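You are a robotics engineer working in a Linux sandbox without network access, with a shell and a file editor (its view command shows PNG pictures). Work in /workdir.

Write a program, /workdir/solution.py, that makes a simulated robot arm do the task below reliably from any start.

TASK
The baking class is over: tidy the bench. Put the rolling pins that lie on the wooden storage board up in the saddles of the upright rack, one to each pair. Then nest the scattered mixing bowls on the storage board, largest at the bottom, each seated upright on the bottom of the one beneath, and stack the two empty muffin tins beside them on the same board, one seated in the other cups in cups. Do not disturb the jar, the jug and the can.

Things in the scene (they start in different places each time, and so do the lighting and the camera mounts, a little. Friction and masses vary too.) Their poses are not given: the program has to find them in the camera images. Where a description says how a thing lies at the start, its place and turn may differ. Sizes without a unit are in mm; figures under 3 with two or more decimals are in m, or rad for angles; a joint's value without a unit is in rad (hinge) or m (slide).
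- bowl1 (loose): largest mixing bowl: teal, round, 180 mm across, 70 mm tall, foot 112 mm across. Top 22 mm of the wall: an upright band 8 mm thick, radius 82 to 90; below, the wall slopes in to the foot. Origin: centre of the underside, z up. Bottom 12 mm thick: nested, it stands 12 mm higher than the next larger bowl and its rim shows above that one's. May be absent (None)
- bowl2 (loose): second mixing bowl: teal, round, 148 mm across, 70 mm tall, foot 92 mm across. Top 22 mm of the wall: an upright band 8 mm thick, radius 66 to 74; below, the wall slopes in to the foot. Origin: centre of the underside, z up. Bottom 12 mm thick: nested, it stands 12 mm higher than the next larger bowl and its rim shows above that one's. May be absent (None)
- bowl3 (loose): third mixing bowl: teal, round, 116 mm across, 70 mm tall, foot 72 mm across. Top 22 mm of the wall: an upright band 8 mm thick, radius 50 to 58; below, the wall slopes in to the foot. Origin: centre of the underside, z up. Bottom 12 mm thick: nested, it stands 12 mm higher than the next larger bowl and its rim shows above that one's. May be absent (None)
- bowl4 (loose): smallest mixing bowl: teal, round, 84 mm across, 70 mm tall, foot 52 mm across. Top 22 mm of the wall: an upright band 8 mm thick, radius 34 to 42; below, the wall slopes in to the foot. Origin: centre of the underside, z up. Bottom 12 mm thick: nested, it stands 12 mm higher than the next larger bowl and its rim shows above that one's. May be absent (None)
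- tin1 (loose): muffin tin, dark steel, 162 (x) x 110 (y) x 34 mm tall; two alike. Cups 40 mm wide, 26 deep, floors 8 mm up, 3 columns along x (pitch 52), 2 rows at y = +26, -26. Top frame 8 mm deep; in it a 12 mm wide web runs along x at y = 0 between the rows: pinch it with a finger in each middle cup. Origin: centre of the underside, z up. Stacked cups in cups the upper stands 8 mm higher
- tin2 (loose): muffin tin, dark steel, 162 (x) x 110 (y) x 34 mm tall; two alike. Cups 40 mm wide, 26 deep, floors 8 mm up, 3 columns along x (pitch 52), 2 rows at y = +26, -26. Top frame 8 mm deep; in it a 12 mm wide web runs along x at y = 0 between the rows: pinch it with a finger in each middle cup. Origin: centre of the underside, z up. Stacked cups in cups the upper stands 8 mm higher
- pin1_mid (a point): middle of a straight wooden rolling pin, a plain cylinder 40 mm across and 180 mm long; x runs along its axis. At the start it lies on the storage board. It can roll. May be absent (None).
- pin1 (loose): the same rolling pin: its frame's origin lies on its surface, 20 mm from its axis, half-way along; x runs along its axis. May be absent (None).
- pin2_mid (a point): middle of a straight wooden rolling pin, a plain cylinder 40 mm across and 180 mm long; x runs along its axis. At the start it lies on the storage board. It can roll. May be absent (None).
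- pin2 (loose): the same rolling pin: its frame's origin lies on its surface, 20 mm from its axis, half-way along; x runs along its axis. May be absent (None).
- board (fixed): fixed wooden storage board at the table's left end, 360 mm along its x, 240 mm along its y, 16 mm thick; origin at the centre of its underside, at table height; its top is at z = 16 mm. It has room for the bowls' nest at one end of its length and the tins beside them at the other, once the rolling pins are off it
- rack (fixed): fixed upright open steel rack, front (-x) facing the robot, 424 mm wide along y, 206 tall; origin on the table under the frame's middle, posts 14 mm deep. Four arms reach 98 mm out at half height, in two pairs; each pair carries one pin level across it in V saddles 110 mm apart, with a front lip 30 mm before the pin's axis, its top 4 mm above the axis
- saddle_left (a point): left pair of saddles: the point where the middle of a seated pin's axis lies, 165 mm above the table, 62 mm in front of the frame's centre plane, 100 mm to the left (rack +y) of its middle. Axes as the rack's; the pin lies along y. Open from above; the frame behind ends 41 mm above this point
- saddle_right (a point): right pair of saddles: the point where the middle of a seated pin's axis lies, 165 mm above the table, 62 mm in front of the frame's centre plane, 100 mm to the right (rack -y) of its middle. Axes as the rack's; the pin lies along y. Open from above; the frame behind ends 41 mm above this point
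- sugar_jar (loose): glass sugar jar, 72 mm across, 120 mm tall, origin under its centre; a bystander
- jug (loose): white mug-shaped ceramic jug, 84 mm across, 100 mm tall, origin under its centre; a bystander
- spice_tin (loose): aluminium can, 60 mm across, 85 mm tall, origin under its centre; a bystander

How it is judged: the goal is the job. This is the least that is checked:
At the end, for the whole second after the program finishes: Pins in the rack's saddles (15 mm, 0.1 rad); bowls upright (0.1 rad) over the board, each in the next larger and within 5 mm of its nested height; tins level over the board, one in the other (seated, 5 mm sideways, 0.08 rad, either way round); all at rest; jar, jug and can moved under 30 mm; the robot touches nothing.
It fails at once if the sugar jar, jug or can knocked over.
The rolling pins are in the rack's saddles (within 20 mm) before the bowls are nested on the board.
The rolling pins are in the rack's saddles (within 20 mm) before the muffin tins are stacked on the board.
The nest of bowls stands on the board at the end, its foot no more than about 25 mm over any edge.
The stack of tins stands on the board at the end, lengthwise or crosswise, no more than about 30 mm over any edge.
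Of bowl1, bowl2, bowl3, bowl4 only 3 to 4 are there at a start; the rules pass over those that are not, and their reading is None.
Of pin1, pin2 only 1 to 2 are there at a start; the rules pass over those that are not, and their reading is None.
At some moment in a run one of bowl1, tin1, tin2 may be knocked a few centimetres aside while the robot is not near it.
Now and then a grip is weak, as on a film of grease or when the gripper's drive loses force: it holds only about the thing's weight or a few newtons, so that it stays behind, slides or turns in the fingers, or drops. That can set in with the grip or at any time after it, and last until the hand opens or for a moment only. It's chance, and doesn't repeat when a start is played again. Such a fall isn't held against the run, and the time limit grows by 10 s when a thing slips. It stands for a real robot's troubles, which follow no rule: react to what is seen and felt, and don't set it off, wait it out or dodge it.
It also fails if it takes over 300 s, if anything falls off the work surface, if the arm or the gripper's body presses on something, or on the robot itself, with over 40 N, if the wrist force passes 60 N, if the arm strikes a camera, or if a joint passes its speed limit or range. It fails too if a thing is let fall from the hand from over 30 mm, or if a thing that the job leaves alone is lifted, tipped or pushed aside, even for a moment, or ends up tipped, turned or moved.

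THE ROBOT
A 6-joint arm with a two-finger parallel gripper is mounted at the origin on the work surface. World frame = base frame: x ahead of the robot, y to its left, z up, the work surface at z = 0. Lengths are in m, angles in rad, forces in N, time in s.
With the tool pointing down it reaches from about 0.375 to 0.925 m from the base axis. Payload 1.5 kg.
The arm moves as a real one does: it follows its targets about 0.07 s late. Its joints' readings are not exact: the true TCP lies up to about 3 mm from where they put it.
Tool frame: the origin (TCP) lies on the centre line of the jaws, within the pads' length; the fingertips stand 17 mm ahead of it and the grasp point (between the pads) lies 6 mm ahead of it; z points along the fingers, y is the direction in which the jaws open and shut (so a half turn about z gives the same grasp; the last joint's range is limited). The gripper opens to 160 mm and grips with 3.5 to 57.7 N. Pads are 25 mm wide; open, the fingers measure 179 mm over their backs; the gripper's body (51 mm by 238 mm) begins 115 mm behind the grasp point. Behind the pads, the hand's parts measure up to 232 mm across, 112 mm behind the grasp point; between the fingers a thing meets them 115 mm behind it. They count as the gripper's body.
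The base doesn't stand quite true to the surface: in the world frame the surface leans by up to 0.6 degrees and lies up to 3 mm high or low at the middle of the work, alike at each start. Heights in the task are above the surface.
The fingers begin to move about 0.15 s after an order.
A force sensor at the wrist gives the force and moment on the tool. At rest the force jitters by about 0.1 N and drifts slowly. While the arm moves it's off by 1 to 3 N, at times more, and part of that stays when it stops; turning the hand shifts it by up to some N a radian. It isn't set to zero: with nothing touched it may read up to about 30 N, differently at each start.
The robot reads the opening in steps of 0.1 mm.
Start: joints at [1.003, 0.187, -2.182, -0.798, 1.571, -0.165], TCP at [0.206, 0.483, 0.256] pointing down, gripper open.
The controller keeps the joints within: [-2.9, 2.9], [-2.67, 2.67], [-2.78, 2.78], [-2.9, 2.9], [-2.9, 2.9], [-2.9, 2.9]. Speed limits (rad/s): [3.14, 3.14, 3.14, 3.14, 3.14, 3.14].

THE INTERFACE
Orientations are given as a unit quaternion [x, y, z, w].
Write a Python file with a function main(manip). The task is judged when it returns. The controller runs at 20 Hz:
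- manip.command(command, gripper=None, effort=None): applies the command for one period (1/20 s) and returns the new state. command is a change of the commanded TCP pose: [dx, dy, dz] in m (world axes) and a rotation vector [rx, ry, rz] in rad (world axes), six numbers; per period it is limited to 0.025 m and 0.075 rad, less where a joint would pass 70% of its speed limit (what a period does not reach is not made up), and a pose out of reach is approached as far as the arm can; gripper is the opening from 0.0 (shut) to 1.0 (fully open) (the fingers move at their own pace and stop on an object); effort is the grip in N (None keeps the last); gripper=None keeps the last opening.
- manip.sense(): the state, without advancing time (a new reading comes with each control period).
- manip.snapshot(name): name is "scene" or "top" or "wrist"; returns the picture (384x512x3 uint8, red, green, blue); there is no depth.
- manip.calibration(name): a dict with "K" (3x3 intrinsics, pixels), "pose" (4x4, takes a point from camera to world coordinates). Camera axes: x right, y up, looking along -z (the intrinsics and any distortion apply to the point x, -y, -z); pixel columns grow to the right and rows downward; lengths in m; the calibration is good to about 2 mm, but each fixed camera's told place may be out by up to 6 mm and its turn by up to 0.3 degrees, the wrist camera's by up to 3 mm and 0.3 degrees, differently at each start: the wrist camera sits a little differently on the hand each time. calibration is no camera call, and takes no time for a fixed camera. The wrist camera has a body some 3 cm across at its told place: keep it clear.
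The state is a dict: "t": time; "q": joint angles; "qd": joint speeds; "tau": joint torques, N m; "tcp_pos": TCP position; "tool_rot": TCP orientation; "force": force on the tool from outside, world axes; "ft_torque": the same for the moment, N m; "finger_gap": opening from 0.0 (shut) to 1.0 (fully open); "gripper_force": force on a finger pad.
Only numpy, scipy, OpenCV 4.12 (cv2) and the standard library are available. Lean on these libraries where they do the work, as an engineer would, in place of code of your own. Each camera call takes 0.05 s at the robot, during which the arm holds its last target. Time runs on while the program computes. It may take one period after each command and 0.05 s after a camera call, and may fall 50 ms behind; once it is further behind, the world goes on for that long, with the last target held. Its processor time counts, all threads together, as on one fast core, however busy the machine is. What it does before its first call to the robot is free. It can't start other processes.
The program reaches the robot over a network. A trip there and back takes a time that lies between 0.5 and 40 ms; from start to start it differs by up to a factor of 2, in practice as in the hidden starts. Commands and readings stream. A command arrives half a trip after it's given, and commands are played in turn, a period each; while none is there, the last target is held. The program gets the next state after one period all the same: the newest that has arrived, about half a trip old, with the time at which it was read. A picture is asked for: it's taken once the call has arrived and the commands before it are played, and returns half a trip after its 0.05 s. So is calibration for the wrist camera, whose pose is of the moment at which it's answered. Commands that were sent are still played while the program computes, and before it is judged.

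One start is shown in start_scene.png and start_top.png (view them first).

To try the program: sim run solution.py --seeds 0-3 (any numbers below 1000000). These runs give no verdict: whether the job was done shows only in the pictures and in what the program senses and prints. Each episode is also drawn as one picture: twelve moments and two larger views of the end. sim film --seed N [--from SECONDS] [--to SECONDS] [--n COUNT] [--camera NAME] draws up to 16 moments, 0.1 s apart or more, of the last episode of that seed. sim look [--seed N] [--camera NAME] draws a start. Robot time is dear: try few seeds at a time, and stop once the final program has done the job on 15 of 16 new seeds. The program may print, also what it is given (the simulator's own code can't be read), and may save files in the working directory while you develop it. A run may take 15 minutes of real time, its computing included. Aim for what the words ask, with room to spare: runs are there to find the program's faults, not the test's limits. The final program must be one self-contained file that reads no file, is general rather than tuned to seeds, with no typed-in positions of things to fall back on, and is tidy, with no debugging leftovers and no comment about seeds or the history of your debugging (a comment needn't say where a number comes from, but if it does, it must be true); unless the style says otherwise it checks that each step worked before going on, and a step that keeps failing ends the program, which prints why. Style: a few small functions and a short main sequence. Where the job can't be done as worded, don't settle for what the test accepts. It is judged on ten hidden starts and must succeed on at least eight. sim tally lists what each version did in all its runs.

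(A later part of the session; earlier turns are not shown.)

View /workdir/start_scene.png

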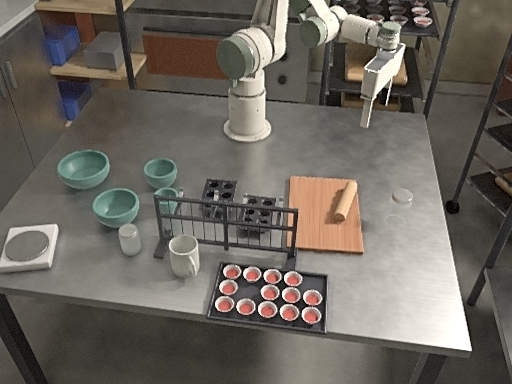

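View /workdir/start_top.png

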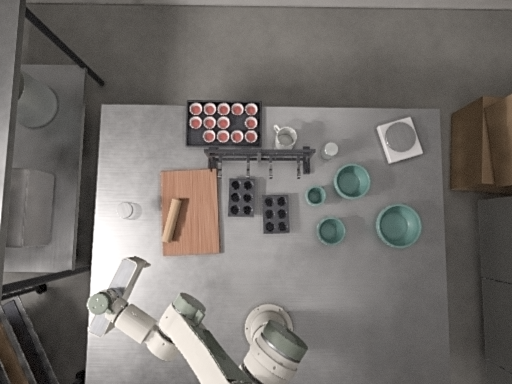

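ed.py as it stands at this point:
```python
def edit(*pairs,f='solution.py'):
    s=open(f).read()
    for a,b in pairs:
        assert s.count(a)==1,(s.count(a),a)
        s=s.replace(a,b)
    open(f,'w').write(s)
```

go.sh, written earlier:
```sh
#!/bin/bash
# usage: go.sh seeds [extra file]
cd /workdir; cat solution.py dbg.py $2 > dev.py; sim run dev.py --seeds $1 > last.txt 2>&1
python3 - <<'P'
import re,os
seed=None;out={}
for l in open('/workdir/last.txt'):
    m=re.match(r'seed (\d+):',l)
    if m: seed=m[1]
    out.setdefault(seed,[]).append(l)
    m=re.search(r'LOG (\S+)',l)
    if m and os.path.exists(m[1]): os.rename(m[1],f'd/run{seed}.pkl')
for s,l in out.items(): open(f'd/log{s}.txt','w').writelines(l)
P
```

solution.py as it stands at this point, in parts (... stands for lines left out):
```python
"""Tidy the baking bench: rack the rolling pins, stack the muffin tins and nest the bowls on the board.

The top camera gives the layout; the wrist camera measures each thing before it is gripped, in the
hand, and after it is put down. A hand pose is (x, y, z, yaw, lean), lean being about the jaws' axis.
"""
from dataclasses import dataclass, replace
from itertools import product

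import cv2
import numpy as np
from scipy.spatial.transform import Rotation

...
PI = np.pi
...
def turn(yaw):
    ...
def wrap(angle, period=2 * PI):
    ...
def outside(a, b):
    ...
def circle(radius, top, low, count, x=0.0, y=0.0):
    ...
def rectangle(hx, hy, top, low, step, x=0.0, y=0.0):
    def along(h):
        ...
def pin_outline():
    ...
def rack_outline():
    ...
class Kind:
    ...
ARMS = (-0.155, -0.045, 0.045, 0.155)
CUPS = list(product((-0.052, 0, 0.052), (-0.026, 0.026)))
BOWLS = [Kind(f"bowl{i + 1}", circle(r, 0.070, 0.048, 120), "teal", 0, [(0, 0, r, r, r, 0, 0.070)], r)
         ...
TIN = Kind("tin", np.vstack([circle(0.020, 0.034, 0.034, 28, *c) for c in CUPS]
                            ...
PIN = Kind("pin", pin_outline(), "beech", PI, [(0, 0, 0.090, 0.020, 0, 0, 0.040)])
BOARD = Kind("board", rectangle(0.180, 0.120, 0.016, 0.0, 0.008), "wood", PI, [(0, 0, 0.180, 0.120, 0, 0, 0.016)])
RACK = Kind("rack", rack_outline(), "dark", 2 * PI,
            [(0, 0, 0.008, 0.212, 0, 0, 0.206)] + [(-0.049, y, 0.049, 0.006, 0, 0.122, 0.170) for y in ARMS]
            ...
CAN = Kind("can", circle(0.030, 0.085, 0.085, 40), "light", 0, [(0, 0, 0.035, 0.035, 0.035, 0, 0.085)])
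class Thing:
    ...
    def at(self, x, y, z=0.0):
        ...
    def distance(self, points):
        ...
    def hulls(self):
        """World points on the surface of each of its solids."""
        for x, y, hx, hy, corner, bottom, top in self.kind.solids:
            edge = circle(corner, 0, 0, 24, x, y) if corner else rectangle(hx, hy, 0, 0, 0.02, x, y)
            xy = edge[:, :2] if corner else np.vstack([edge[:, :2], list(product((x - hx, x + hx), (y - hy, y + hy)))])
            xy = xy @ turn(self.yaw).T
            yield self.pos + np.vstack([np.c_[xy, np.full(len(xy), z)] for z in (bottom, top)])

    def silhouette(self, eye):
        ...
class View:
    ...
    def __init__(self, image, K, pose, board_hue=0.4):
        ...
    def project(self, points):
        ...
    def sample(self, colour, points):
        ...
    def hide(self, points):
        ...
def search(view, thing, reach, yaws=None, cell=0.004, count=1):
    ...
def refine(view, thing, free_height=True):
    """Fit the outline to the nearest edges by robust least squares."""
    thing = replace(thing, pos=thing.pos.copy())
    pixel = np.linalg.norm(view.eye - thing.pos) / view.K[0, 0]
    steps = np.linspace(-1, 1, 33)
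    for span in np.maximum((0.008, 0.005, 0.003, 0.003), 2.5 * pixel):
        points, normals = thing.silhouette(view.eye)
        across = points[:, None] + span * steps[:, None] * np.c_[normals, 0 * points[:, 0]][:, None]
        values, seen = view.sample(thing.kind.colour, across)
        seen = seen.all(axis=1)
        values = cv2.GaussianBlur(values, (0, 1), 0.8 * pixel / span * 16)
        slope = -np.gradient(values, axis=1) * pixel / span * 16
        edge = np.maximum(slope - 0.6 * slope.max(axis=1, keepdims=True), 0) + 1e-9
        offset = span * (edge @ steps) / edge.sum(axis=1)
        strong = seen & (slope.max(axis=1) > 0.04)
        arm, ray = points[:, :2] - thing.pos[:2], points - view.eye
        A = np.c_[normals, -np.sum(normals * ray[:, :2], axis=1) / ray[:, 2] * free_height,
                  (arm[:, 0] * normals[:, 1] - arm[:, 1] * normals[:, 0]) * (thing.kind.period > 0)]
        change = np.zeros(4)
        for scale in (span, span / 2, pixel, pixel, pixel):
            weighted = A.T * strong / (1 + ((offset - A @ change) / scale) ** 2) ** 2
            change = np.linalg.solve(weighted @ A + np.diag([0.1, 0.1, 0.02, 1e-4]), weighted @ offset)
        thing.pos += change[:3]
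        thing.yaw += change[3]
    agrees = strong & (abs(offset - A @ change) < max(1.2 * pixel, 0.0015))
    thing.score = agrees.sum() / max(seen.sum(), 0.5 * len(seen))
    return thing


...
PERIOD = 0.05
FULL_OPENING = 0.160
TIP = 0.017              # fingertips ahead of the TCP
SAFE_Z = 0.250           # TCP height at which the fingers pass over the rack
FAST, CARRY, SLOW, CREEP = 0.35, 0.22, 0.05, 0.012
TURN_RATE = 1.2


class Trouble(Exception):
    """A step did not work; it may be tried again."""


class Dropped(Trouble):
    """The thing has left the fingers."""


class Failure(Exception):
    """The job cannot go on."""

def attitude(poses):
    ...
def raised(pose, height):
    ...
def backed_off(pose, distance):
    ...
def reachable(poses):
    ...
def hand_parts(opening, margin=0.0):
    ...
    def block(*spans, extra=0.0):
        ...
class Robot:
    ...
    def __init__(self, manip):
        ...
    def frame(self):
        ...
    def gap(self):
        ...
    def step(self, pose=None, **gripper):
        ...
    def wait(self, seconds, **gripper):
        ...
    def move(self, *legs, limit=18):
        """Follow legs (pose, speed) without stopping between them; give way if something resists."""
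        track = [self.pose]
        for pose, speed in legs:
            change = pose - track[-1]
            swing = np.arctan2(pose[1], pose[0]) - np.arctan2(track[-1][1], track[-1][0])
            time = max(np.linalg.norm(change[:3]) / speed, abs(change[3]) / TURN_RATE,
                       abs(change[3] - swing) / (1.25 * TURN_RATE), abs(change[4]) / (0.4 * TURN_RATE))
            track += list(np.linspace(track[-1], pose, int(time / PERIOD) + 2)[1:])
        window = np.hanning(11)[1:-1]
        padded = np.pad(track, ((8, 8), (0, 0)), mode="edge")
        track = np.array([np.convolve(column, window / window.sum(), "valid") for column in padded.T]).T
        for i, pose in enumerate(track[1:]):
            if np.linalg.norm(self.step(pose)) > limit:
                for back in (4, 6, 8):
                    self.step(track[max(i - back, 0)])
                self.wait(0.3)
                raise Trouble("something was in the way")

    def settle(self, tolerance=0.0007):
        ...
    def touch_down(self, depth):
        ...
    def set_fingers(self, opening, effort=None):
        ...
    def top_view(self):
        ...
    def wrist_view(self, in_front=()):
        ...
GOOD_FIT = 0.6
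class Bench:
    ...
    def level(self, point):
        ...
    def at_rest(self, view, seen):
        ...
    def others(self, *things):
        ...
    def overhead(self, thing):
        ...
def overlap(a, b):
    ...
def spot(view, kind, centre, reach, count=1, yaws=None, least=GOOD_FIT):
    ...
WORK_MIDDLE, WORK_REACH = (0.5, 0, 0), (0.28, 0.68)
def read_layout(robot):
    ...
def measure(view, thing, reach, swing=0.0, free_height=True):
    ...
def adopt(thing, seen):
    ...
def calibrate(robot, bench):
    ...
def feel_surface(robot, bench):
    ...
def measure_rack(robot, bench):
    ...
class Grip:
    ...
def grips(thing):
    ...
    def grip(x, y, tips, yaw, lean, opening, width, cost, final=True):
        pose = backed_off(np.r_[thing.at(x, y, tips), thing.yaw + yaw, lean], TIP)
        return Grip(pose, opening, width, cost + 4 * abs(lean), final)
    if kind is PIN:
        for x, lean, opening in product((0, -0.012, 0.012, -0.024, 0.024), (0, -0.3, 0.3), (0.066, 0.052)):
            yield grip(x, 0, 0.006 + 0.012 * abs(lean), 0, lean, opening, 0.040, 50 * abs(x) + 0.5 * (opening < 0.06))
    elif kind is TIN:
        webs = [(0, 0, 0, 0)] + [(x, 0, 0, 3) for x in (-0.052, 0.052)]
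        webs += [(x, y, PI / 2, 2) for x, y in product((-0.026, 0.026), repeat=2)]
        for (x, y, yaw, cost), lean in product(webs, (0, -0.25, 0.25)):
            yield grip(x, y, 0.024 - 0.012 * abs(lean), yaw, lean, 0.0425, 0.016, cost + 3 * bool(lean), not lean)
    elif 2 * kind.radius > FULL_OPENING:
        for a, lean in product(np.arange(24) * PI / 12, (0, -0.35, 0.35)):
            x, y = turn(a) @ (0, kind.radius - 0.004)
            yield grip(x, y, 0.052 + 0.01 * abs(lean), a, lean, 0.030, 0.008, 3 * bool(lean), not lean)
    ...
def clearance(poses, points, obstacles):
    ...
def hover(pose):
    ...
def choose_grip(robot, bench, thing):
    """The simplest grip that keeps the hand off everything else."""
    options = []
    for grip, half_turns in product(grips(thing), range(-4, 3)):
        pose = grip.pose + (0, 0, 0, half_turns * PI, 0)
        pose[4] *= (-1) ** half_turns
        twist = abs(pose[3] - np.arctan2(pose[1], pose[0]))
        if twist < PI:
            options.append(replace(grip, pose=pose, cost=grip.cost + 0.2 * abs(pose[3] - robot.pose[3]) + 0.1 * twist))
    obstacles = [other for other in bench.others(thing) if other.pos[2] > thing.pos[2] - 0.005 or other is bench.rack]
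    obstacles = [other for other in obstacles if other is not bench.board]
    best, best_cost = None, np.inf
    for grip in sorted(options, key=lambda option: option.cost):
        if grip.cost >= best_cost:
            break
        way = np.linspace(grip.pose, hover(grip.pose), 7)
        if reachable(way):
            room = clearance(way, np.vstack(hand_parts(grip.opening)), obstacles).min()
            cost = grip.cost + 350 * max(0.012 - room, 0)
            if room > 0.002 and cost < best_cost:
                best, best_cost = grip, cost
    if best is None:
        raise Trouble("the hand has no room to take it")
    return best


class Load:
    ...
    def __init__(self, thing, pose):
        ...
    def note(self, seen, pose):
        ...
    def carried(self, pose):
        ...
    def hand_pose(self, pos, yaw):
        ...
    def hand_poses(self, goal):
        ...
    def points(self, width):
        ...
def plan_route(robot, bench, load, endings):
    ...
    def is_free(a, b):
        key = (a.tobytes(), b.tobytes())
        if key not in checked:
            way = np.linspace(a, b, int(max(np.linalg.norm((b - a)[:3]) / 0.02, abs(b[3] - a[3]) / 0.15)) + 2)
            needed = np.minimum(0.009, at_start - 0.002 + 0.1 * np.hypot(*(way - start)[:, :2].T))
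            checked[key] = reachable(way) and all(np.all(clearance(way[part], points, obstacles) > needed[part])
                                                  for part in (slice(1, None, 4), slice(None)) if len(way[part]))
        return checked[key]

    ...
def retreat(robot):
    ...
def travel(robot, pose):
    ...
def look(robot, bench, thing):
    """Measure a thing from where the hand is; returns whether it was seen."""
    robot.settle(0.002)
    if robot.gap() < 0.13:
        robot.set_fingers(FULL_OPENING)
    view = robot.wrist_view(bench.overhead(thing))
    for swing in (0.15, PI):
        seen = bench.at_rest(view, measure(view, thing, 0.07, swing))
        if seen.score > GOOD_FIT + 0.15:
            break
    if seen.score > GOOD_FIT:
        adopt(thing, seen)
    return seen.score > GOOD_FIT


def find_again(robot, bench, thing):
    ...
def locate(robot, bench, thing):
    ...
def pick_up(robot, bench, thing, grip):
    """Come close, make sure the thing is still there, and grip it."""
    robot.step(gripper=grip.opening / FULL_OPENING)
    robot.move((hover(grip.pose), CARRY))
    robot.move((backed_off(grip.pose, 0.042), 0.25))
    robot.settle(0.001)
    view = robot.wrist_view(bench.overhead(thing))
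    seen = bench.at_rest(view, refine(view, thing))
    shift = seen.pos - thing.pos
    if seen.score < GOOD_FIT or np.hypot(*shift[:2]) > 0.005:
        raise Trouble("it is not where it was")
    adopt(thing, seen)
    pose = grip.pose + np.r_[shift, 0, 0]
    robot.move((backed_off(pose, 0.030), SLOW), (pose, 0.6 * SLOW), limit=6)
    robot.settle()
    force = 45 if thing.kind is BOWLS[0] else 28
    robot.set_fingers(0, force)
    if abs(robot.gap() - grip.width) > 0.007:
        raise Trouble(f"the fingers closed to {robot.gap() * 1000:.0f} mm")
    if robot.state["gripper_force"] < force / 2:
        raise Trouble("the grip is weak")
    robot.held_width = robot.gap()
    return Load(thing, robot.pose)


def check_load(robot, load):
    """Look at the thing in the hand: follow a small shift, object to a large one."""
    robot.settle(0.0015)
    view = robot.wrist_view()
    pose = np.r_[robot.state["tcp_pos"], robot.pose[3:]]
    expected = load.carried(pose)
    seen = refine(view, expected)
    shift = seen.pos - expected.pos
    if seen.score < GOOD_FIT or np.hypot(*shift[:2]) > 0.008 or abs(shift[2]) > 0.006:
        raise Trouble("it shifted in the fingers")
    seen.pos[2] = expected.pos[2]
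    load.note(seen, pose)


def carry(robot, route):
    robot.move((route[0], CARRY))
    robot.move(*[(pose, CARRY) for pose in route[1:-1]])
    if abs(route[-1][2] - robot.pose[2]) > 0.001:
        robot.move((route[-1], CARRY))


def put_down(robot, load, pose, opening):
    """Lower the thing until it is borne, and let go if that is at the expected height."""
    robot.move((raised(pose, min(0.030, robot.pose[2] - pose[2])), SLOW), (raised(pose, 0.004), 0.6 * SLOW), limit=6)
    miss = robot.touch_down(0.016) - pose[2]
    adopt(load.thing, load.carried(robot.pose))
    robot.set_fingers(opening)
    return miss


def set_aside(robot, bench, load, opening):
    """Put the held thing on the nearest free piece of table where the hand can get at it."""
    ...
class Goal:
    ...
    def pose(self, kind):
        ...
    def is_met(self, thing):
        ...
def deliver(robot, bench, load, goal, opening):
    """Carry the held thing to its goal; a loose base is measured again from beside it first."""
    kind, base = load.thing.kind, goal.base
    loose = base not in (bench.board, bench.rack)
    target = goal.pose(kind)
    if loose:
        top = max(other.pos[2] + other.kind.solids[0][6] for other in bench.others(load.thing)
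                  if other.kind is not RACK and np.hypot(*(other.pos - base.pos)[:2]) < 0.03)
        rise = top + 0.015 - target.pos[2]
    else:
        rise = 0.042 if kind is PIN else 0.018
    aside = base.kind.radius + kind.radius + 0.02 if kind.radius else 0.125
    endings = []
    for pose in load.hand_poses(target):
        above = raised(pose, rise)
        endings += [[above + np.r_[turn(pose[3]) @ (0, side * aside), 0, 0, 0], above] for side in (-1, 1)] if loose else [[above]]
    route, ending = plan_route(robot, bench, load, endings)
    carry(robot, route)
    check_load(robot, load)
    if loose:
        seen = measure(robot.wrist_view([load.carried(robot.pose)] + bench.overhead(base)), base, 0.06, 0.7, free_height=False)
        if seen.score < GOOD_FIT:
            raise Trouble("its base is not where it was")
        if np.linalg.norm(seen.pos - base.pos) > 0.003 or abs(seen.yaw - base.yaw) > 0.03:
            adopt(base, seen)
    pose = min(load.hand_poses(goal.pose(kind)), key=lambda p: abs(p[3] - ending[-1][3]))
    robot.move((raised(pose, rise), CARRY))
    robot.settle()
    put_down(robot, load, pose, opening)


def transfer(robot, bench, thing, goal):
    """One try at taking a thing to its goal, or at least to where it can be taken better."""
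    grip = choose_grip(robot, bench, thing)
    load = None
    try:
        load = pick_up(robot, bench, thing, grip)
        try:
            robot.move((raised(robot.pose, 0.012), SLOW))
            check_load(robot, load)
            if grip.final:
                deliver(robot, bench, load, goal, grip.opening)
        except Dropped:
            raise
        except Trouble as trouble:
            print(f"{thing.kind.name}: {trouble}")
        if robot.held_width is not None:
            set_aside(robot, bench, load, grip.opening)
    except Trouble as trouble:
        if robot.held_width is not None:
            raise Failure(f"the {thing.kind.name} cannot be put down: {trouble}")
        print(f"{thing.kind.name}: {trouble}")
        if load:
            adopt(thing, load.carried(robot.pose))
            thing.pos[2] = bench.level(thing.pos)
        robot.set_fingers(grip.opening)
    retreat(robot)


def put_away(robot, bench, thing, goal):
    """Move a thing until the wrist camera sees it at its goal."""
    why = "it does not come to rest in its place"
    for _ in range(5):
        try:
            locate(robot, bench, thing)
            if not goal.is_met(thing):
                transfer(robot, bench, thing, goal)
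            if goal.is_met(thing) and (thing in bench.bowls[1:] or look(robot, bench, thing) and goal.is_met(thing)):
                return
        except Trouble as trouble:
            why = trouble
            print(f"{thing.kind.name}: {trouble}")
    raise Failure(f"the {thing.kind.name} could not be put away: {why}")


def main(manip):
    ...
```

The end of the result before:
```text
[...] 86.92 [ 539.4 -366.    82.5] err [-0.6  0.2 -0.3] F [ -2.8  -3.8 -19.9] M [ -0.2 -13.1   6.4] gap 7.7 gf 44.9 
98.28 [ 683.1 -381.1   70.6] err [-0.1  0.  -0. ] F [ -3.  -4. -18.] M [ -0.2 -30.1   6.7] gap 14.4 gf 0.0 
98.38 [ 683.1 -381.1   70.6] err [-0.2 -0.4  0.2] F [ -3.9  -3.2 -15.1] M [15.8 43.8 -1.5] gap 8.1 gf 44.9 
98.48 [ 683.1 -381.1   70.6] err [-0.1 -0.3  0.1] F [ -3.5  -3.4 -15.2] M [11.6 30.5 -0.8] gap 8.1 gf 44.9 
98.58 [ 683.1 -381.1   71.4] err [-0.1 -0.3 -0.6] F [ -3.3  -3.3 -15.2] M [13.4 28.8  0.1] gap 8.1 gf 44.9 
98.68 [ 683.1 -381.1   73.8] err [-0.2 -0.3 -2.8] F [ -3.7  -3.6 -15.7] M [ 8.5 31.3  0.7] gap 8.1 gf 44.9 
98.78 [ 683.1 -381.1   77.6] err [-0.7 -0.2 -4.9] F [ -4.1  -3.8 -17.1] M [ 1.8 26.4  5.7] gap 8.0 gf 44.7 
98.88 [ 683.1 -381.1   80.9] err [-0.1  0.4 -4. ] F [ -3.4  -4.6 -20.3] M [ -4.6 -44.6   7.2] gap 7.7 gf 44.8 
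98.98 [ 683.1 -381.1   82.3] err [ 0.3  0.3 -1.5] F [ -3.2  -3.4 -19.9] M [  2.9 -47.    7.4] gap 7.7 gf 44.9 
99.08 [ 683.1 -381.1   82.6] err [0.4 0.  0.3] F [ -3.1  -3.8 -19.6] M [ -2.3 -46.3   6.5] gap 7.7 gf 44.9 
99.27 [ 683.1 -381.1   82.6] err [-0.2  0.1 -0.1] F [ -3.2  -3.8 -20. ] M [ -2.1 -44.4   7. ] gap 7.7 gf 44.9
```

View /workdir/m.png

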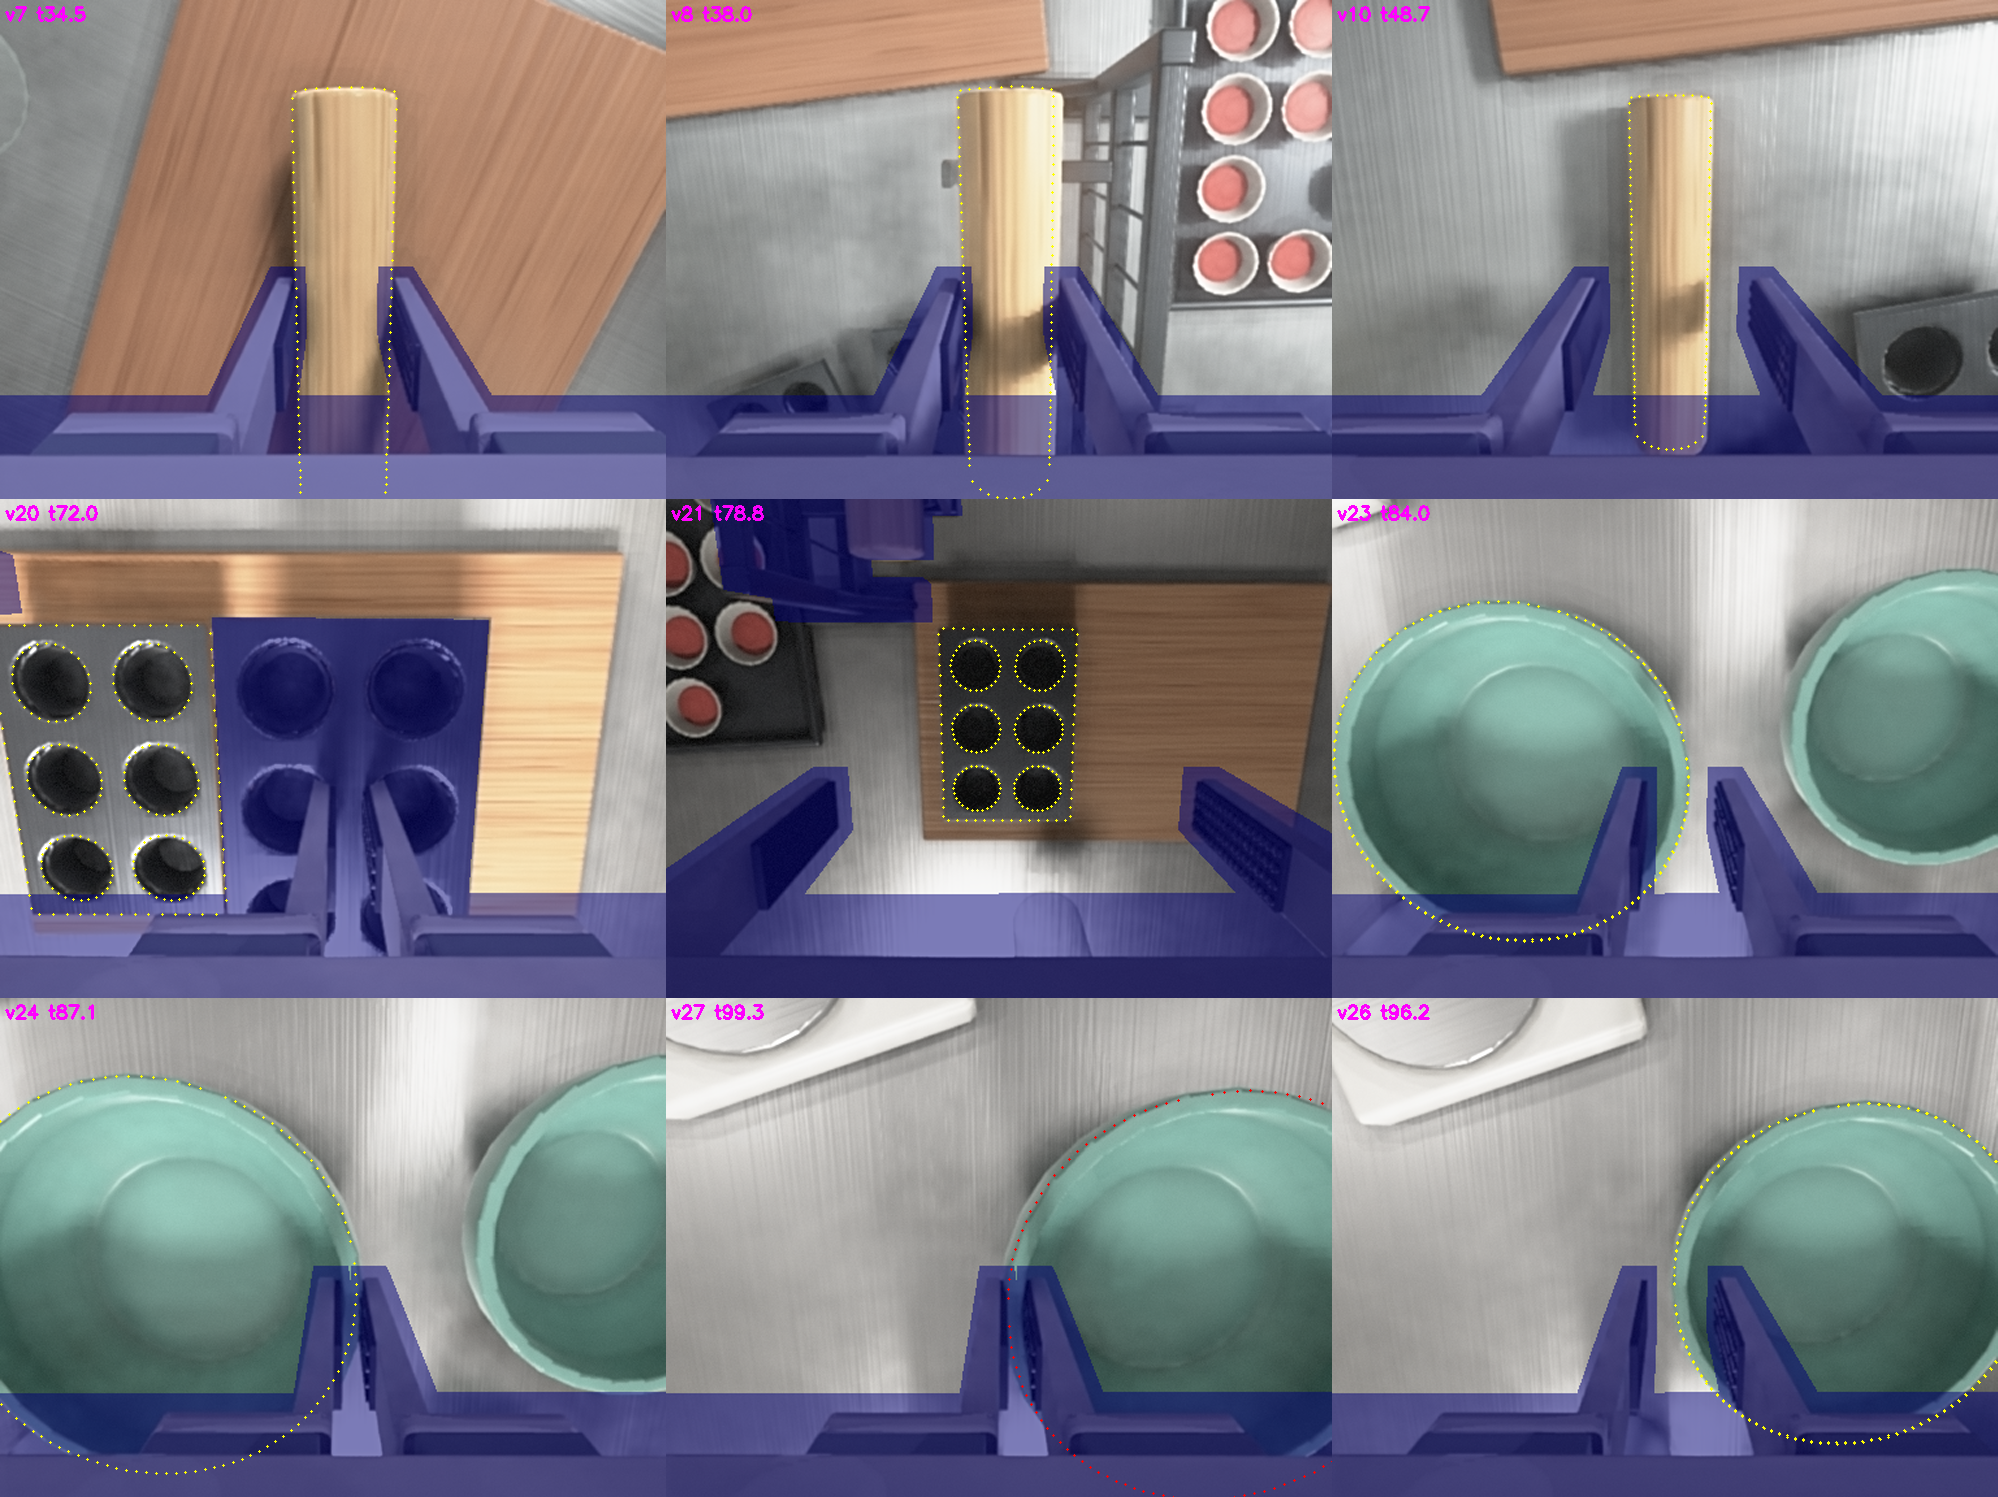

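```bash
cd /workdir; python3 - <<'E'
from ed import edit
edit(("max(seen.sum(), 0.5 * len(seen))","max(seen.sum(), 0.3 * len(seen))"),
("for z in (bottom, top)])","for z in (bottom, (bottom + top) / 2, top)])"),
("grip(x, y, 0.052 + 0.01 * abs(lean)","grip(x, y, 0.055 + 0.005 * abs(lean)"),
('''    obstacles = [other for other in bench.others(thing) if other.pos[2] > thing.pos[2] - 0.005 or other is bench.rack]
    obstacles = [other for other in obstacles if other is not bench.board]
''','''    obstacles = [other for other in bench.others(thing, bench.board)
                 if other is bench.rack or other.distance(thing.at(0, 0, 0.005)) > 0]
'''),
('''    view = robot.wrist_view(bench.overhead(thing))
    seen = bench.at_rest(view, refine(view, thing))
''','''    seen = refine(robot.wrist_view(bench.overhead(thing)), thing, free_height=False)
'''),
('''    seen = refine(view, expected)
    shift = seen.pos - expected.pos
    if seen.score < GOOD_FIT or np.hypot(*shift[:2]) > 0.008 or abs(shift[2]) > 0.006:
        raise Trouble("it shifted in the fingers")
    seen.pos[2] = expected.pos[2]
''','''    seen = refine(view, expected, free_height=False)
    if seen.score < GOOD_FIT or np.linalg.norm(seen.pos - expected.pos) > 0.008:
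        raise Trouble("it shifted in the fingers")
'''),
('''def put_down(robot, load, pose, opening):
    """Lower the thing until it is borne, and let go if that is at the expected height."""
    robot.move((raised(pose, min(0.030, robot.pose[2] - pose[2])), SLOW), (raised(pose, 0.004), 0.6 * SLOW), limit=6)
    miss = robot.touch_down(0.016) - pose[2]
    adopt(load.thing, load.carried(robot.pose))
''','''def put_down(robot, load, pose, opening, too_high=np.inf):
    """Lower the thing until it is borne, and let go unless that is too high above the expected pose."""
    with suppress(Blocked):
        robot.move((raised(pose, min(0.030, robot.pose[2] - pose[2])), SLOW), (raised(pose, 0.004), 0.6 * SLOW), limit=5)
    miss = robot.touch_down(robot.pose[2] - pose[2] + 0.012) - pose[2]
    if miss > too_high:
        robot.move((raised(robot.pose, 0.008), SLOW))
        raise Trouble(f"it is borne {miss * 1000:.0f} mm too high")
    adopt(load.thing, load.carried(pose))
'''),
("    put_down(robot, load, pose, opening)\n","    put_down(robot, load, pose, opening, too_high=0.013)\n"),
('raise Trouble("something was in the way")','raise Blocked("something was in the way")'),
('class Dropped(','''class Blocked(Trouble):
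    """A move met resistance."""


class Dropped('''),
("from dataclasses","from contextlib import suppress\nfrom dataclasses"),
('''            needed = np.minimum(0.009, at_start - 0.002 + 0.1 * np.hypot(*(way - start)[:, :2].T))
''','''            away = np.hypot(*(way - start)[:, :2].T)
            needed = np.minimum(0.009, np.where(away > 0, max(at_start, -0.002), at_start) - 0.002 + 0.1 * away)
'''),
('''            adopt(thing, load.carried(robot.pose))
            thing.pos[2] = bench.level(thing.pos)
''','''            adopt(thing, load.carried(robot.pose))
            place = goal.pose(thing.kind).pos
            over_board = bench.board.distance(np.r_[thing.pos[:2], 0.005]) < 0
            thing.pos[2] = place[2] if np.hypot(*(thing.pos - place)[:2]) < 0.02 else bench.level(thing.pos) + 0.016 * over_board
'''),
("            if goal.is_met(thing) and (thing in bench.bowls[1:] or look(robot, bench, thing) and goal.is_met(thing)):",
 "            if goal.is_met(thing) and (thing in bench.bowls[1:] and look(robot, bench, goal.base) or look(robot, bench, thing) and goal.is_met(thing)):"),
)
E
./go.sh 1-2; grep -vE " v[01] |choose" last.txt
```

```text
seed 1: ran (176.53 s, 7.56 s of it while the program computed)
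  peaks (forces smoothed over 0.04 s; joint_speed as a share of its limit): {'wrist_N': 21.94, 'joint_speed': 0.53}
  printed:
       0.0 read_layout ['can [ 709.6 -489.8    0. ] yaw 0.000 s 0.62'] cpu 2.43
       4.2    v2 board [486.1 363.5  -5.7] yaw 0.119 s 1.00 d [-0.7 -2.  -5.7]
       7.5    v3 board [488.9 366.8  -5.9] yaw 0.120 s 1.00 d [-0.9  1.3 -5.9]
       7.5 calibrate mount [  72.4   -3.6 -181.8] board board [487.5 365.1  -5.8] yaw 0.119 s 1.00 cpu 0.20
      23.1 feel_surface mount [  72.4   -3.6 -184. ] plane [ 2.5 -7.2 -2.2] cpu 0.31
      25.4    v4 rack [707.8  41.4  -0.8] yaw 0.006 s 0.53 d [ 2.5 -0.9  0. ]
      27.1    v5 pin [513.3 375.7  17.6] yaw 0.484 s 1.00 d [-0.  -1.   5.3]
      30.1    v6 pin [511.8 376.   17.6] yaw 0.487 s 1.00 d [-1.5  0.4  0. ]
      32.4 pick_up gap 39.4 F 28.0 cpu 0.09
      33.2    v7 pin [511.6 375.8  29.9] yaw 0.487 s 1.00 d [-0.4 -0.1  0. ]
      33.2 plan_route [[512, 376, 213, 28], [645, 141, 213, 90], [645, 141, 209, 90]] cpu 0.06
      36.7    v8 pin [646.4 141.3 186.3] yaw 1.574 s 0.80 d [1.  0.3 0. ]
      40.7 put_down miss 4.8 cpu 0.05
      42.9    v9 pin [645.9 141.  148.7] yaw 1.565 s 0.95 d [0.7 0.  4.4]
      44.5    v10 tin [467.6 -62.9   2.2] yaw 1.950 s 0.87 d [-2.2  0.4  2.8]
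      44.5    v10 tin [468.  -63.3  -0.5] yaw 1.951 s 0.86 d [ 0.3 -0.4  0. ]
      47.5    v11 tin [467.2 -62.7  -0.5] yaw 1.949 s 0.79 d [-0.8  0.6  0. ]
      50.9 pick_up gap 11.8 F 28.0 cpu 0.11
      51.8    v12 tin [467.1 -62.6  11.8] yaw 1.949 s 0.85 d [-0.2  0.1  0. ]
      51.8 plan_route [[467, -63, 93, 112], [585, 377, 93, 97], [585, 377, 71, 97]] cpu 0.18
      55.8    v13 tin [585.7 377.   30.5] yaw 1.700 s 0.88 d [0.8 0.1 0. ]
      58.6 put_down miss 0.3 cpu 0.05
      61.0    v14 tin [584.8 376.9  15.1] yaw 1.683 s 0.90 d [-3.   0.1  2.7]
      61.0    v14 tin [585.1 376.4  12.6] yaw 1.684 s 0.88 d [ 0.2 -0.5  0. ]
      63.0    v15 tin [561.9  39.9   0.7] yaw 1.761 s 0.99 d [ 0.5 -1.7  1.3]
      63.0    v15 tin [561.6  40.   -1. ] yaw 1.762 s 0.99 d [-0.3  0.1  0. ]
      63.8    v16 tin [562.6  39.8   1. ] yaw 1.762 s 0.97 d [ 1.1 -0.2  2.1]
      63.8    v16 tin [562.5  39.7  -1. ] yaw 1.762 s 0.97 d [-0.2 -0.1  0. ]
      66.2    v17 tin [562.2  40.   -1. ] yaw 1.760 s 0.99 d [-0.2  0.4  0. ]
      68.5 pick_up gap 11.8 F 38.3 cpu 0.12
      69.3    v18 tin [562.2  39.3  11.3] yaw 1.760 s 0.97 d [-0.  -0.7  0. ]
      69.3 tin: there is no free way to carry it
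      69.3 plan_route [[532, 61, 73, 11], [430, 71, 73, 11], [430, 71, 72, 11]] cpu 0.15
      74.0 put_down miss 0.0 cpu 0.04
      77.3    v19 tin [461.4  49.8   0.4] yaw 1.766 s 0.91 d [-1.6 -0.2  1.8]
      77.3    v19 tin [461.4  50.1  -1.4] yaw 1.766 s 0.91 d [0.  0.3 0. ]
      79.5    v20 tin [460.5  50.   -1.4] yaw 1.766 s 0.89 d [-0.9 -0.1  0. ]
      81.8 pick_up gap 11.8 F 28.0 cpu 0.09
      82.7    v21 tin [460.5  50.3  11. ] yaw 1.770 s 0.91 d [-0.2  0.3  0. ]
      82.7 plan_route [[461, 50, 73, -79], [461, 362, 73, -84], [461, 362, 103, -84]] cpu 0.08
      85.9    v22 tin [460.3 362.3  61.2] yaw 1.688 s 0.77 d [-0.2 -0.4  0. ]
      86.0    v23 tin [585.8 378.1  12.6] yaw 1.689 s 0.90 d [0.8 1.7 0. ]
      90.5 put_down miss 0.5 cpu 0.04
      92.9    v24 tin [586.2 376.4  22.2] yaw 1.679 s 0.90 d [-1.8 -0.   1.6]
      95.6    v25 bowl1 [ 641.  -293.    -0.4] yaw 0.000 s 1.00 d [-1.  -1.2 -1.9]
      95.6    v25 bowl1 [ 640.7 -293.2    1.6] yaw 0.000 s 1.00 d [-0.3 -0.2  0. ]
      97.8    v26 bowl1 [ 640.5 -293.     1.6] yaw 0.000 s 0.99 d [-0.1  0.3  0. ]
     100.0 pick_up gap 7.8 F 44.9 cpu 0.09
     100.8    v27 bowl1 [ 638.7 -286.7   13.3] yaw -0.000 s 0.94 d [-1.2  6.1  0. ]
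     100.8 plan_route [[557, -315, 162, -75], [540, -300, 162, 7], [424, 271, 162, 7], [424, 271, 102, 7]] cpu 7.27
     111.3    v28 bowl1 [409.6 355.6  31.2] yaw 1.428 s 0.83 d [ 1.1 -0.1  0. ]
     114.1 put_down miss 0.9 cpu 0.04
     116.5    v29 bowl1 [409.  355.2   9.9] yaw 1.428 s 1.00 d [ 0.9 -0.4 -2.5]
     116.5    v29 bowl1 [409.6 355.   12.3] yaw 1.428 s 0.96 d [ 0.6 -0.1  0. ]
     119.4    v30 bowl2 [ 504.2 -443.2    2.1] yaw 0.000 s 1.00 d [-1.6 -1.  -0.1]
     119.4    v30 bowl2 [ 504.2 -443.2    2.3] yaw 0.000 s 1.00 d [0. 0. 0.]
     121.2    v31 bowl2 [ 504.  -443.1    2.3] yaw 0.000 s 1.00 d [-0.2  0.1  0. ]
     123.4 pick_up gap 147.9 F 28.0 cpu 0.08
     124.3    v32 bowl2 [ 503.8 -443.    14.3] yaw 0.000 s 1.00 d [ 0.1 -0.1  0. ]
     124.3 plan_route [[504, -443, 167, 0], [383, 173, 167, -8], [383, 173, 174, -8]] cpu 1.67
     130.1    v33 bowl2 [383.5 172.6  97.6] yaw -0.142 s 0.95 d [-0.1 -0.3  0. ]
     130.2    v34 bowl1 [411.5 363.8  12.3] yaw 1.428 s 0.78 d [-1.1 -0.2  0. ]
     135.5 put_down miss 0.3 cpu 0.05
     137.2    v35 bowl1 [412.2 358.2   8.9] yaw 1.428 s 1.00 d [ 0.7  0.3 -3.4]
     137.2    v35 bowl1 [412.7 358.2  12.3] yaw 1.428 s 1.00 d [ 0.5 -0.   0. ]
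     139.7    v36 bowl3 [ 357.7 -238.9   -0.2] yaw 0.000 s 1.00 d [ 1.2 -0.8 -0.5]
     139.7    v36 bowl3 [ 357.8 -239.     0.4] yaw 0.000 s 1.00 d [ 0.1 -0.   0. ]
     141.9    v37 bowl3 [ 357.2 -238.9    0.4] yaw 0.000 s 1.00 d [-0.6  0.   0. ]
     144.1 pick_up gap 115.8 F 28.0 cpu 0.08
     145.0    v38 bowl3 [ 356.7 -238.8   12.6] yaw -0.000 s 1.00 d [-0.3 -0.   0. ]
     145.0 plan_route [[357, -239, 109, -15], [420, 75, 109, -15], [389, 192, 109, -8], [389, 192, 186, -8]] cpu 0.35
     149.3    v39 bowl3 [388.2 191.3 108.6] yaw 0.119 s 1.00 d [-0.2 -0.2  0. ]
     149.5    v40 bowl1 [413.  366.   12.3] yaw 1.428 s 0.84 d [0.3 1.8 0. ]
     154.6 put_down miss 0.2 cpu 0.05
     156.1    v41 bowl1 [412.5 358.5   9.2] yaw 1.428 s 1.00 d [-0.5  1.5 -3.1]
     156.1    v41 bowl1 [412.9 358.6  12.3] yaw 1.428 s 1.00 d [0.4 0.1 0. ]
     158.5    v42 bowl4 [ 489.2 -236.2   -2.2] yaw 0.000 s 1.00 d [-1.3  0.5 -2.9]
     158.5    v42 bowl4 [ 489.7 -236.2    0.8] yaw 0.000 s 1.00 d [ 0.5 -0.1  0. ]
     160.6    v43 bowl4 [ 489.3 -236.3    0.8] yaw 0.000 s 1.00 d [-0.4 -0.   0. ]
     162.8 pick_up gap 83.2 F 28.0 cpu 0.13
     163.7    v44 bowl4 [ 488.1 -235.5   12.9] yaw -0.000 s 1.00 d [-0.9  0.6  0. ]
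     163.7 plan_route [[489, -236, 109, -15], [392, 208, 109, -8], [392, 208, 198, -8]] cpu 0.32
     168.1    v45 bowl4 [391.3 207.1 120.6] yaw 0.119 s 1.00 d [ 0.4 -0.7  0. ]
     168.3    v46 bowl1 [412.4 364.1  12.3] yaw 1.428 s 0.78 d [-0.5  2.6  0. ]
     173.3 put_down miss 0.3 cpu 0.05
     175.2    v47 bowl1 [412.1 358.1   8.6] yaw 1.428 s 1.00 d [-0.2 -0.  -3.7]
     175.2    v47 bowl1 [412.6 358.1  12.3] yaw 1.428 s 1.00 d [ 0.5 -0.   0. ]
     175.2 The bench is tidy.
     175.2 LOG d/r_226050425184.pkl
seed 2: ran (159.91 s, 6.28 s of it while the program computed)
  peaks (forces smoothed over 0.04 s; joint_speed as a share of its limit): {'wrist_N': 23.67, 'joint_speed': 0.52}
  printed:
       0.0 read_layout ['can [ 720.5 -236.5    0. ] yaw 0.000 s 0.80'] cpu 2.47
       4.3    v2 board [487.7 349.4  -5.9] yaw 0.008 s 1.00 d [-1.5 -0.3 -5.9]
       7.7    v3 board [483.3 353.1  -6.9] yaw 0.008 s 1.00 d [ 0.2  0.5 -6.9]
       7.7 calibrate mount [  72.8   -7.3 -181.8] board board [485.5 351.3  -6.4] yaw 0.008 s 1.00 cpu 0.16
      23.0 feel_surface mount [  72.8   -7.3 -184.7] plane [ 1.6 -6.6 -1.9] cpu 0.28
      25.2    v4 rack [717.2  46.1  -1. ] yaw 0.020 s 0.62 d [-0.4 -1.9  0. ]
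      26.9    v5 pin [415.4 326.7  12.8] yaw 0.320 s 0.99 d [-0.   1.4  0.2]
      26.9    v5 pin [415.4 326.7  12.6] yaw 0.320 s 0.99 d [-0. -0.  0.]
      29.9    v6 pin [414.2 327.2  12.6] yaw 0.319 s 0.99 d [-1.2  0.6  0. ]
      33.3 pick_up gap 39.4 F 28.0 cpu 0.12
      34.1    v7 pin [414.  328.1  25. ] yaw 0.323 s 1.00 d [-0.3  0.8  0. ]
      34.1 plan_route [[414, 327, 213, 18], [654, 145, 213, 91], [654, 145, 209, 91]] cpu 0.06
      37.8    v8 pin [653.1 145.5 186. ] yaw 1.580 s 1.00 d [0.1 0.4 0. ]
      41.0 put_down miss 1.3 cpu 0.04
      43.2    v9 pin [652.1 145.  146.9] yaw 1.589 s 0.98 d [-1.1  0.1  2.9]
      45.4    v10 tin [464.7 -28.7  -0. ] yaw 3.065 s 0.94 d [-0.8 -2.3  0.9]
      45.4    v10 tin [464.6 -28.7  -1. ] yaw 3.065 s 0.93 d [-0.2 -0.   0. ]
      47.7    v11 tin [464.6 -27.8  -1. ] yaw 3.062 s 0.90 d [0.  0.9 0. ]
      50.0 pick_up gap 11.8 F 28.0 cpu 0.08
      50.9    v12 tin [464.8 -27.1  11.4] yaw 3.064 s 0.94 d [0.  0.7 0. ]
      50.9 plan_route [[465, -28, 93, -4], [583, 352, 93, -89], [583, 352, 72, -89]] cpu 0.19
      54.6    v13 tin [583.6 352.   30.6] yaw 1.578 s 0.97 d [ 0.1 -0.1  0. ]
      57.4 put_down miss 0.2 cpu 0.03
      59.8    v14 tin [584.  352.5  11.9] yaw 1.580 s 0.88 d [ 0.5 -2.5 -0.6]
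      59.8    v14 tin [584.  352.3  12.7] yaw 1.580 s 0.88 d [ 0.  -0.2  0. ]
      62.0    v15 tin [443.4 158.5  -2.9] yaw 3.165 s 0.80 d [-1.6 -1.2 -0.9]
      62.0    v15 tin [443.6 158.5  -2.2] yaw 3.165 s 0.80 d [ 0.2 -0.   0. ]
      62.8    v16 tin [444.7 158.6  -1.6] yaw 3.164 s 0.85 d [ 1.1 -2.9  0.6]
      62.8    v16 tin [444.6 158.6  -2.2] yaw 3.164 s 0.84 d [-0.1 -0.   0. ]
      65.2    v17 tin [444.2 159.5  -2.2] yaw 3.164 s 0.80 d [-0.4  0.9  0. ]
      67.5 pick_up gap 11.8 F 28.0 cpu 0.10
      68.4    v18 tin [444.2 159.8  10.2] yaw 3.163 s 0.84 d [-0.2  0.3  0. ]
      68.4 plan_route [[444, 159, 73, 1], [460, 300, 73, -89], [459, 351, 73, -89], [459, 351, 103, -89]] cpu 0.11
      71.8    v19 tin [458.9 350.9  61.3] yaw 1.578 s 0.81 d [0.2 0.2 0. ]
      71.9    v20 tin [585.1 353.7  12.7] yaw 1.586 s 0.90 d [ 1.1 -1.5  0. ]
      76.3 put_down miss 0.5 cpu 0.04
      78.6    v21 tin [584.7 352.4  20. ] yaw 1.583 s 0.93 d [ 0.7 -2.9 -0.7]
      81.4    v22 bowl1 [ 625.1 -365.8   -0.2] yaw 0.000 s 1.00 d [ 1.1  0.2 -1.8]
      81.4    v22 bowl1 [ 624.8 -366.1    1.5] yaw 0.000 s 1.00 d [-0.3 -0.3  0. ]
      83.2    v23 bowl1 [ 625.3 -366.2    1.5] yaw 0.000 s 1.00 d [ 0.4 -0.1  0. ]
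      85.4 pick_up gap 8.0 F 44.8 cpu 0.08
      86.2    v24 bowl1 [ 624.7 -370.3   13.1] yaw 0.000 s 0.84 d [-0.  -4.5  0. ]
      86.2 plan_route [[539, -366, 162, -90], [500, -300, 162, -30], [359, 278, 162, -30], [359, 278, 103, -30]] cpu 6.11
      95.5    v25 bowl1 [406.2 350.4  31.2] yaw 1.055 s 0.79 d [ 0.  -0.2  0. ]
      98.8 put_down miss 9.5 cpu 0.04
     101.1    v26 bowl1 [403.7 349.2   8.4] yaw 1.055 s 1.00 d [ 1.2  1.5 -4.1]
     101.1    v26 bowl1 [403.6 349.   12.4] yaw 1.055 s 0.91 d [-0.  -0.2  0. ]
     103.8    v27 bowl2 [ 411.1 -395.8    1.5] yaw 0.000 s 1.00 d [1.3 0.1 0.1]
     103.8    v27 bowl2 [ 411.1 -395.8    1.4] yaw 0.000 s 1.00 d [-0.  0.  0.]
     106.0    v28 bowl2 [ 410.5 -395.3    1.4] yaw 0.000 s 1.00 d [-0.6  0.5  0. ]
     108.2 pick_up gap 145.1 F 27.9 cpu 0.10
     109.1    v29 bowl2 [ 410.8 -394.2   13.6] yaw 0.000 s 1.00 d [0.5 0.9 0. ]
     109.1 plan_route [[410, -395, 167, -30], [405, 164, 167, 0], [405, 164, 174, 0]] cpu 1.24
     114.1    v30 bowl2 [405.3 165.   97.9] yaw 0.531 s 0.95 d [0.1 0.  0. ]
     114.3    v31 bowl1 [402.  357.4  12.4] yaw 1.055 s 0.78 d [1.3 2.4 0. ]
     119.5 put_down miss -0.3 cpu 0.05
     121.0    v32 bowl1 [404.  349.5   9.4] yaw 1.055 s 1.00 d [-0.9  1.1 -3.1]
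     121.0    v32 bowl1 [404.3 349.8  12.4] yaw 1.055 s 0.99 d [0.3 0.3 0. ]
     123.3    v33 bowl3 [ 441.2 -188.1   -2.3] yaw 0.000 s 1.00 d [-0.9 -0.  -2.4]
     123.3    v33 bowl3 [ 441.7 -188.     0.1] yaw 0.000 s 1.00 d [0.5 0.  0. ]
     125.4    v34 bowl3 [ 441.4 -187.8    0.1] yaw 0.000 s 1.00 d [-0.3  0.3  0. ]
     127.6 pick_up gap 116.0 F 28.0 cpu 0.08
     128.5    v35 bowl3 [ 440.5 -186.5   12.3] yaw 0.000 s 1.00 d [-0.6  1.2  0. ]
     128.5 plan_route [[441, -188, 109, 0], [406, 181, 109, 0], [406, 181, 186, 0]] cpu 0.35
     132.5    v36 bowl3 [404.9 181.4 108.7] yaw 0.008 s 1.00 d [-0.2 -0.   0. ]
     132.6    v37 bowl1 [402.4 357.4  12.4] yaw 1.055 s 0.79 d [-1.9  1.7  0. ]
     137.6 put_down miss 0.0 cpu 0.05
     139.2    v38 bowl1 [404.  349.4   9.4] yaw 1.055 s 1.00 d [-1.4  1.  -3.1]
     139.2    v38 bowl1 [404.3 349.7  12.4] yaw 1.055 s 0.99 d [0.3 0.3 0. ]
     141.4    v39 bowl4 [ 592.7 -165.6   -5.3] yaw 0.000 s 1.00 d [-2.1 -1.7 -5.5]
     144.2    v40 bowl4 [ 591.3 -166.3   -5.3] yaw 0.000 s 1.00 d [-1.4 -0.6  0. ]
     146.4 pick_up gap 84.1 F 28.0 cpu 0.09
     147.3    v41 bowl4 [ 590.4 -165.4    7. ] yaw 0.000 s 0.94 d [-0.9  1.   0. ]
     147.3 plan_route [[591, -166, 109, 15], [482, 218, 109, 30], [482, 218, 198, 30]] cpu 0.36
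     151.4    v42 bowl4 [481.  218.3 120.5] yaw 0.270 s 0.98 d [ 0.4 -0.   0. ]
     151.6    v43 bowl1 [399.7 353.5  12.4] yaw 1.055 s 0.74 d [-1.6  0.8  0. ]
     156.5 put_down miss -1.5 cpu 0.06
     158.4    v44 bowl1 [403.8 348.8   9.4] yaw 1.055 s 1.00 d [-1.9 -1.7 -3.1]
     158.4    v44 bowl1 [403.9 349.3  12.4] yaw 1.055 s 1.00 d [0.1 0.5 0. ]
     158.4 The bench is tidy.
     158.4 LOG d/r_226035331364.pkl
seed 1 drawn, picture: /workdir/pics/film_39_1.png
seed 2 drawn, picture: /workdir/pics/film_39_2.png
2 run
```

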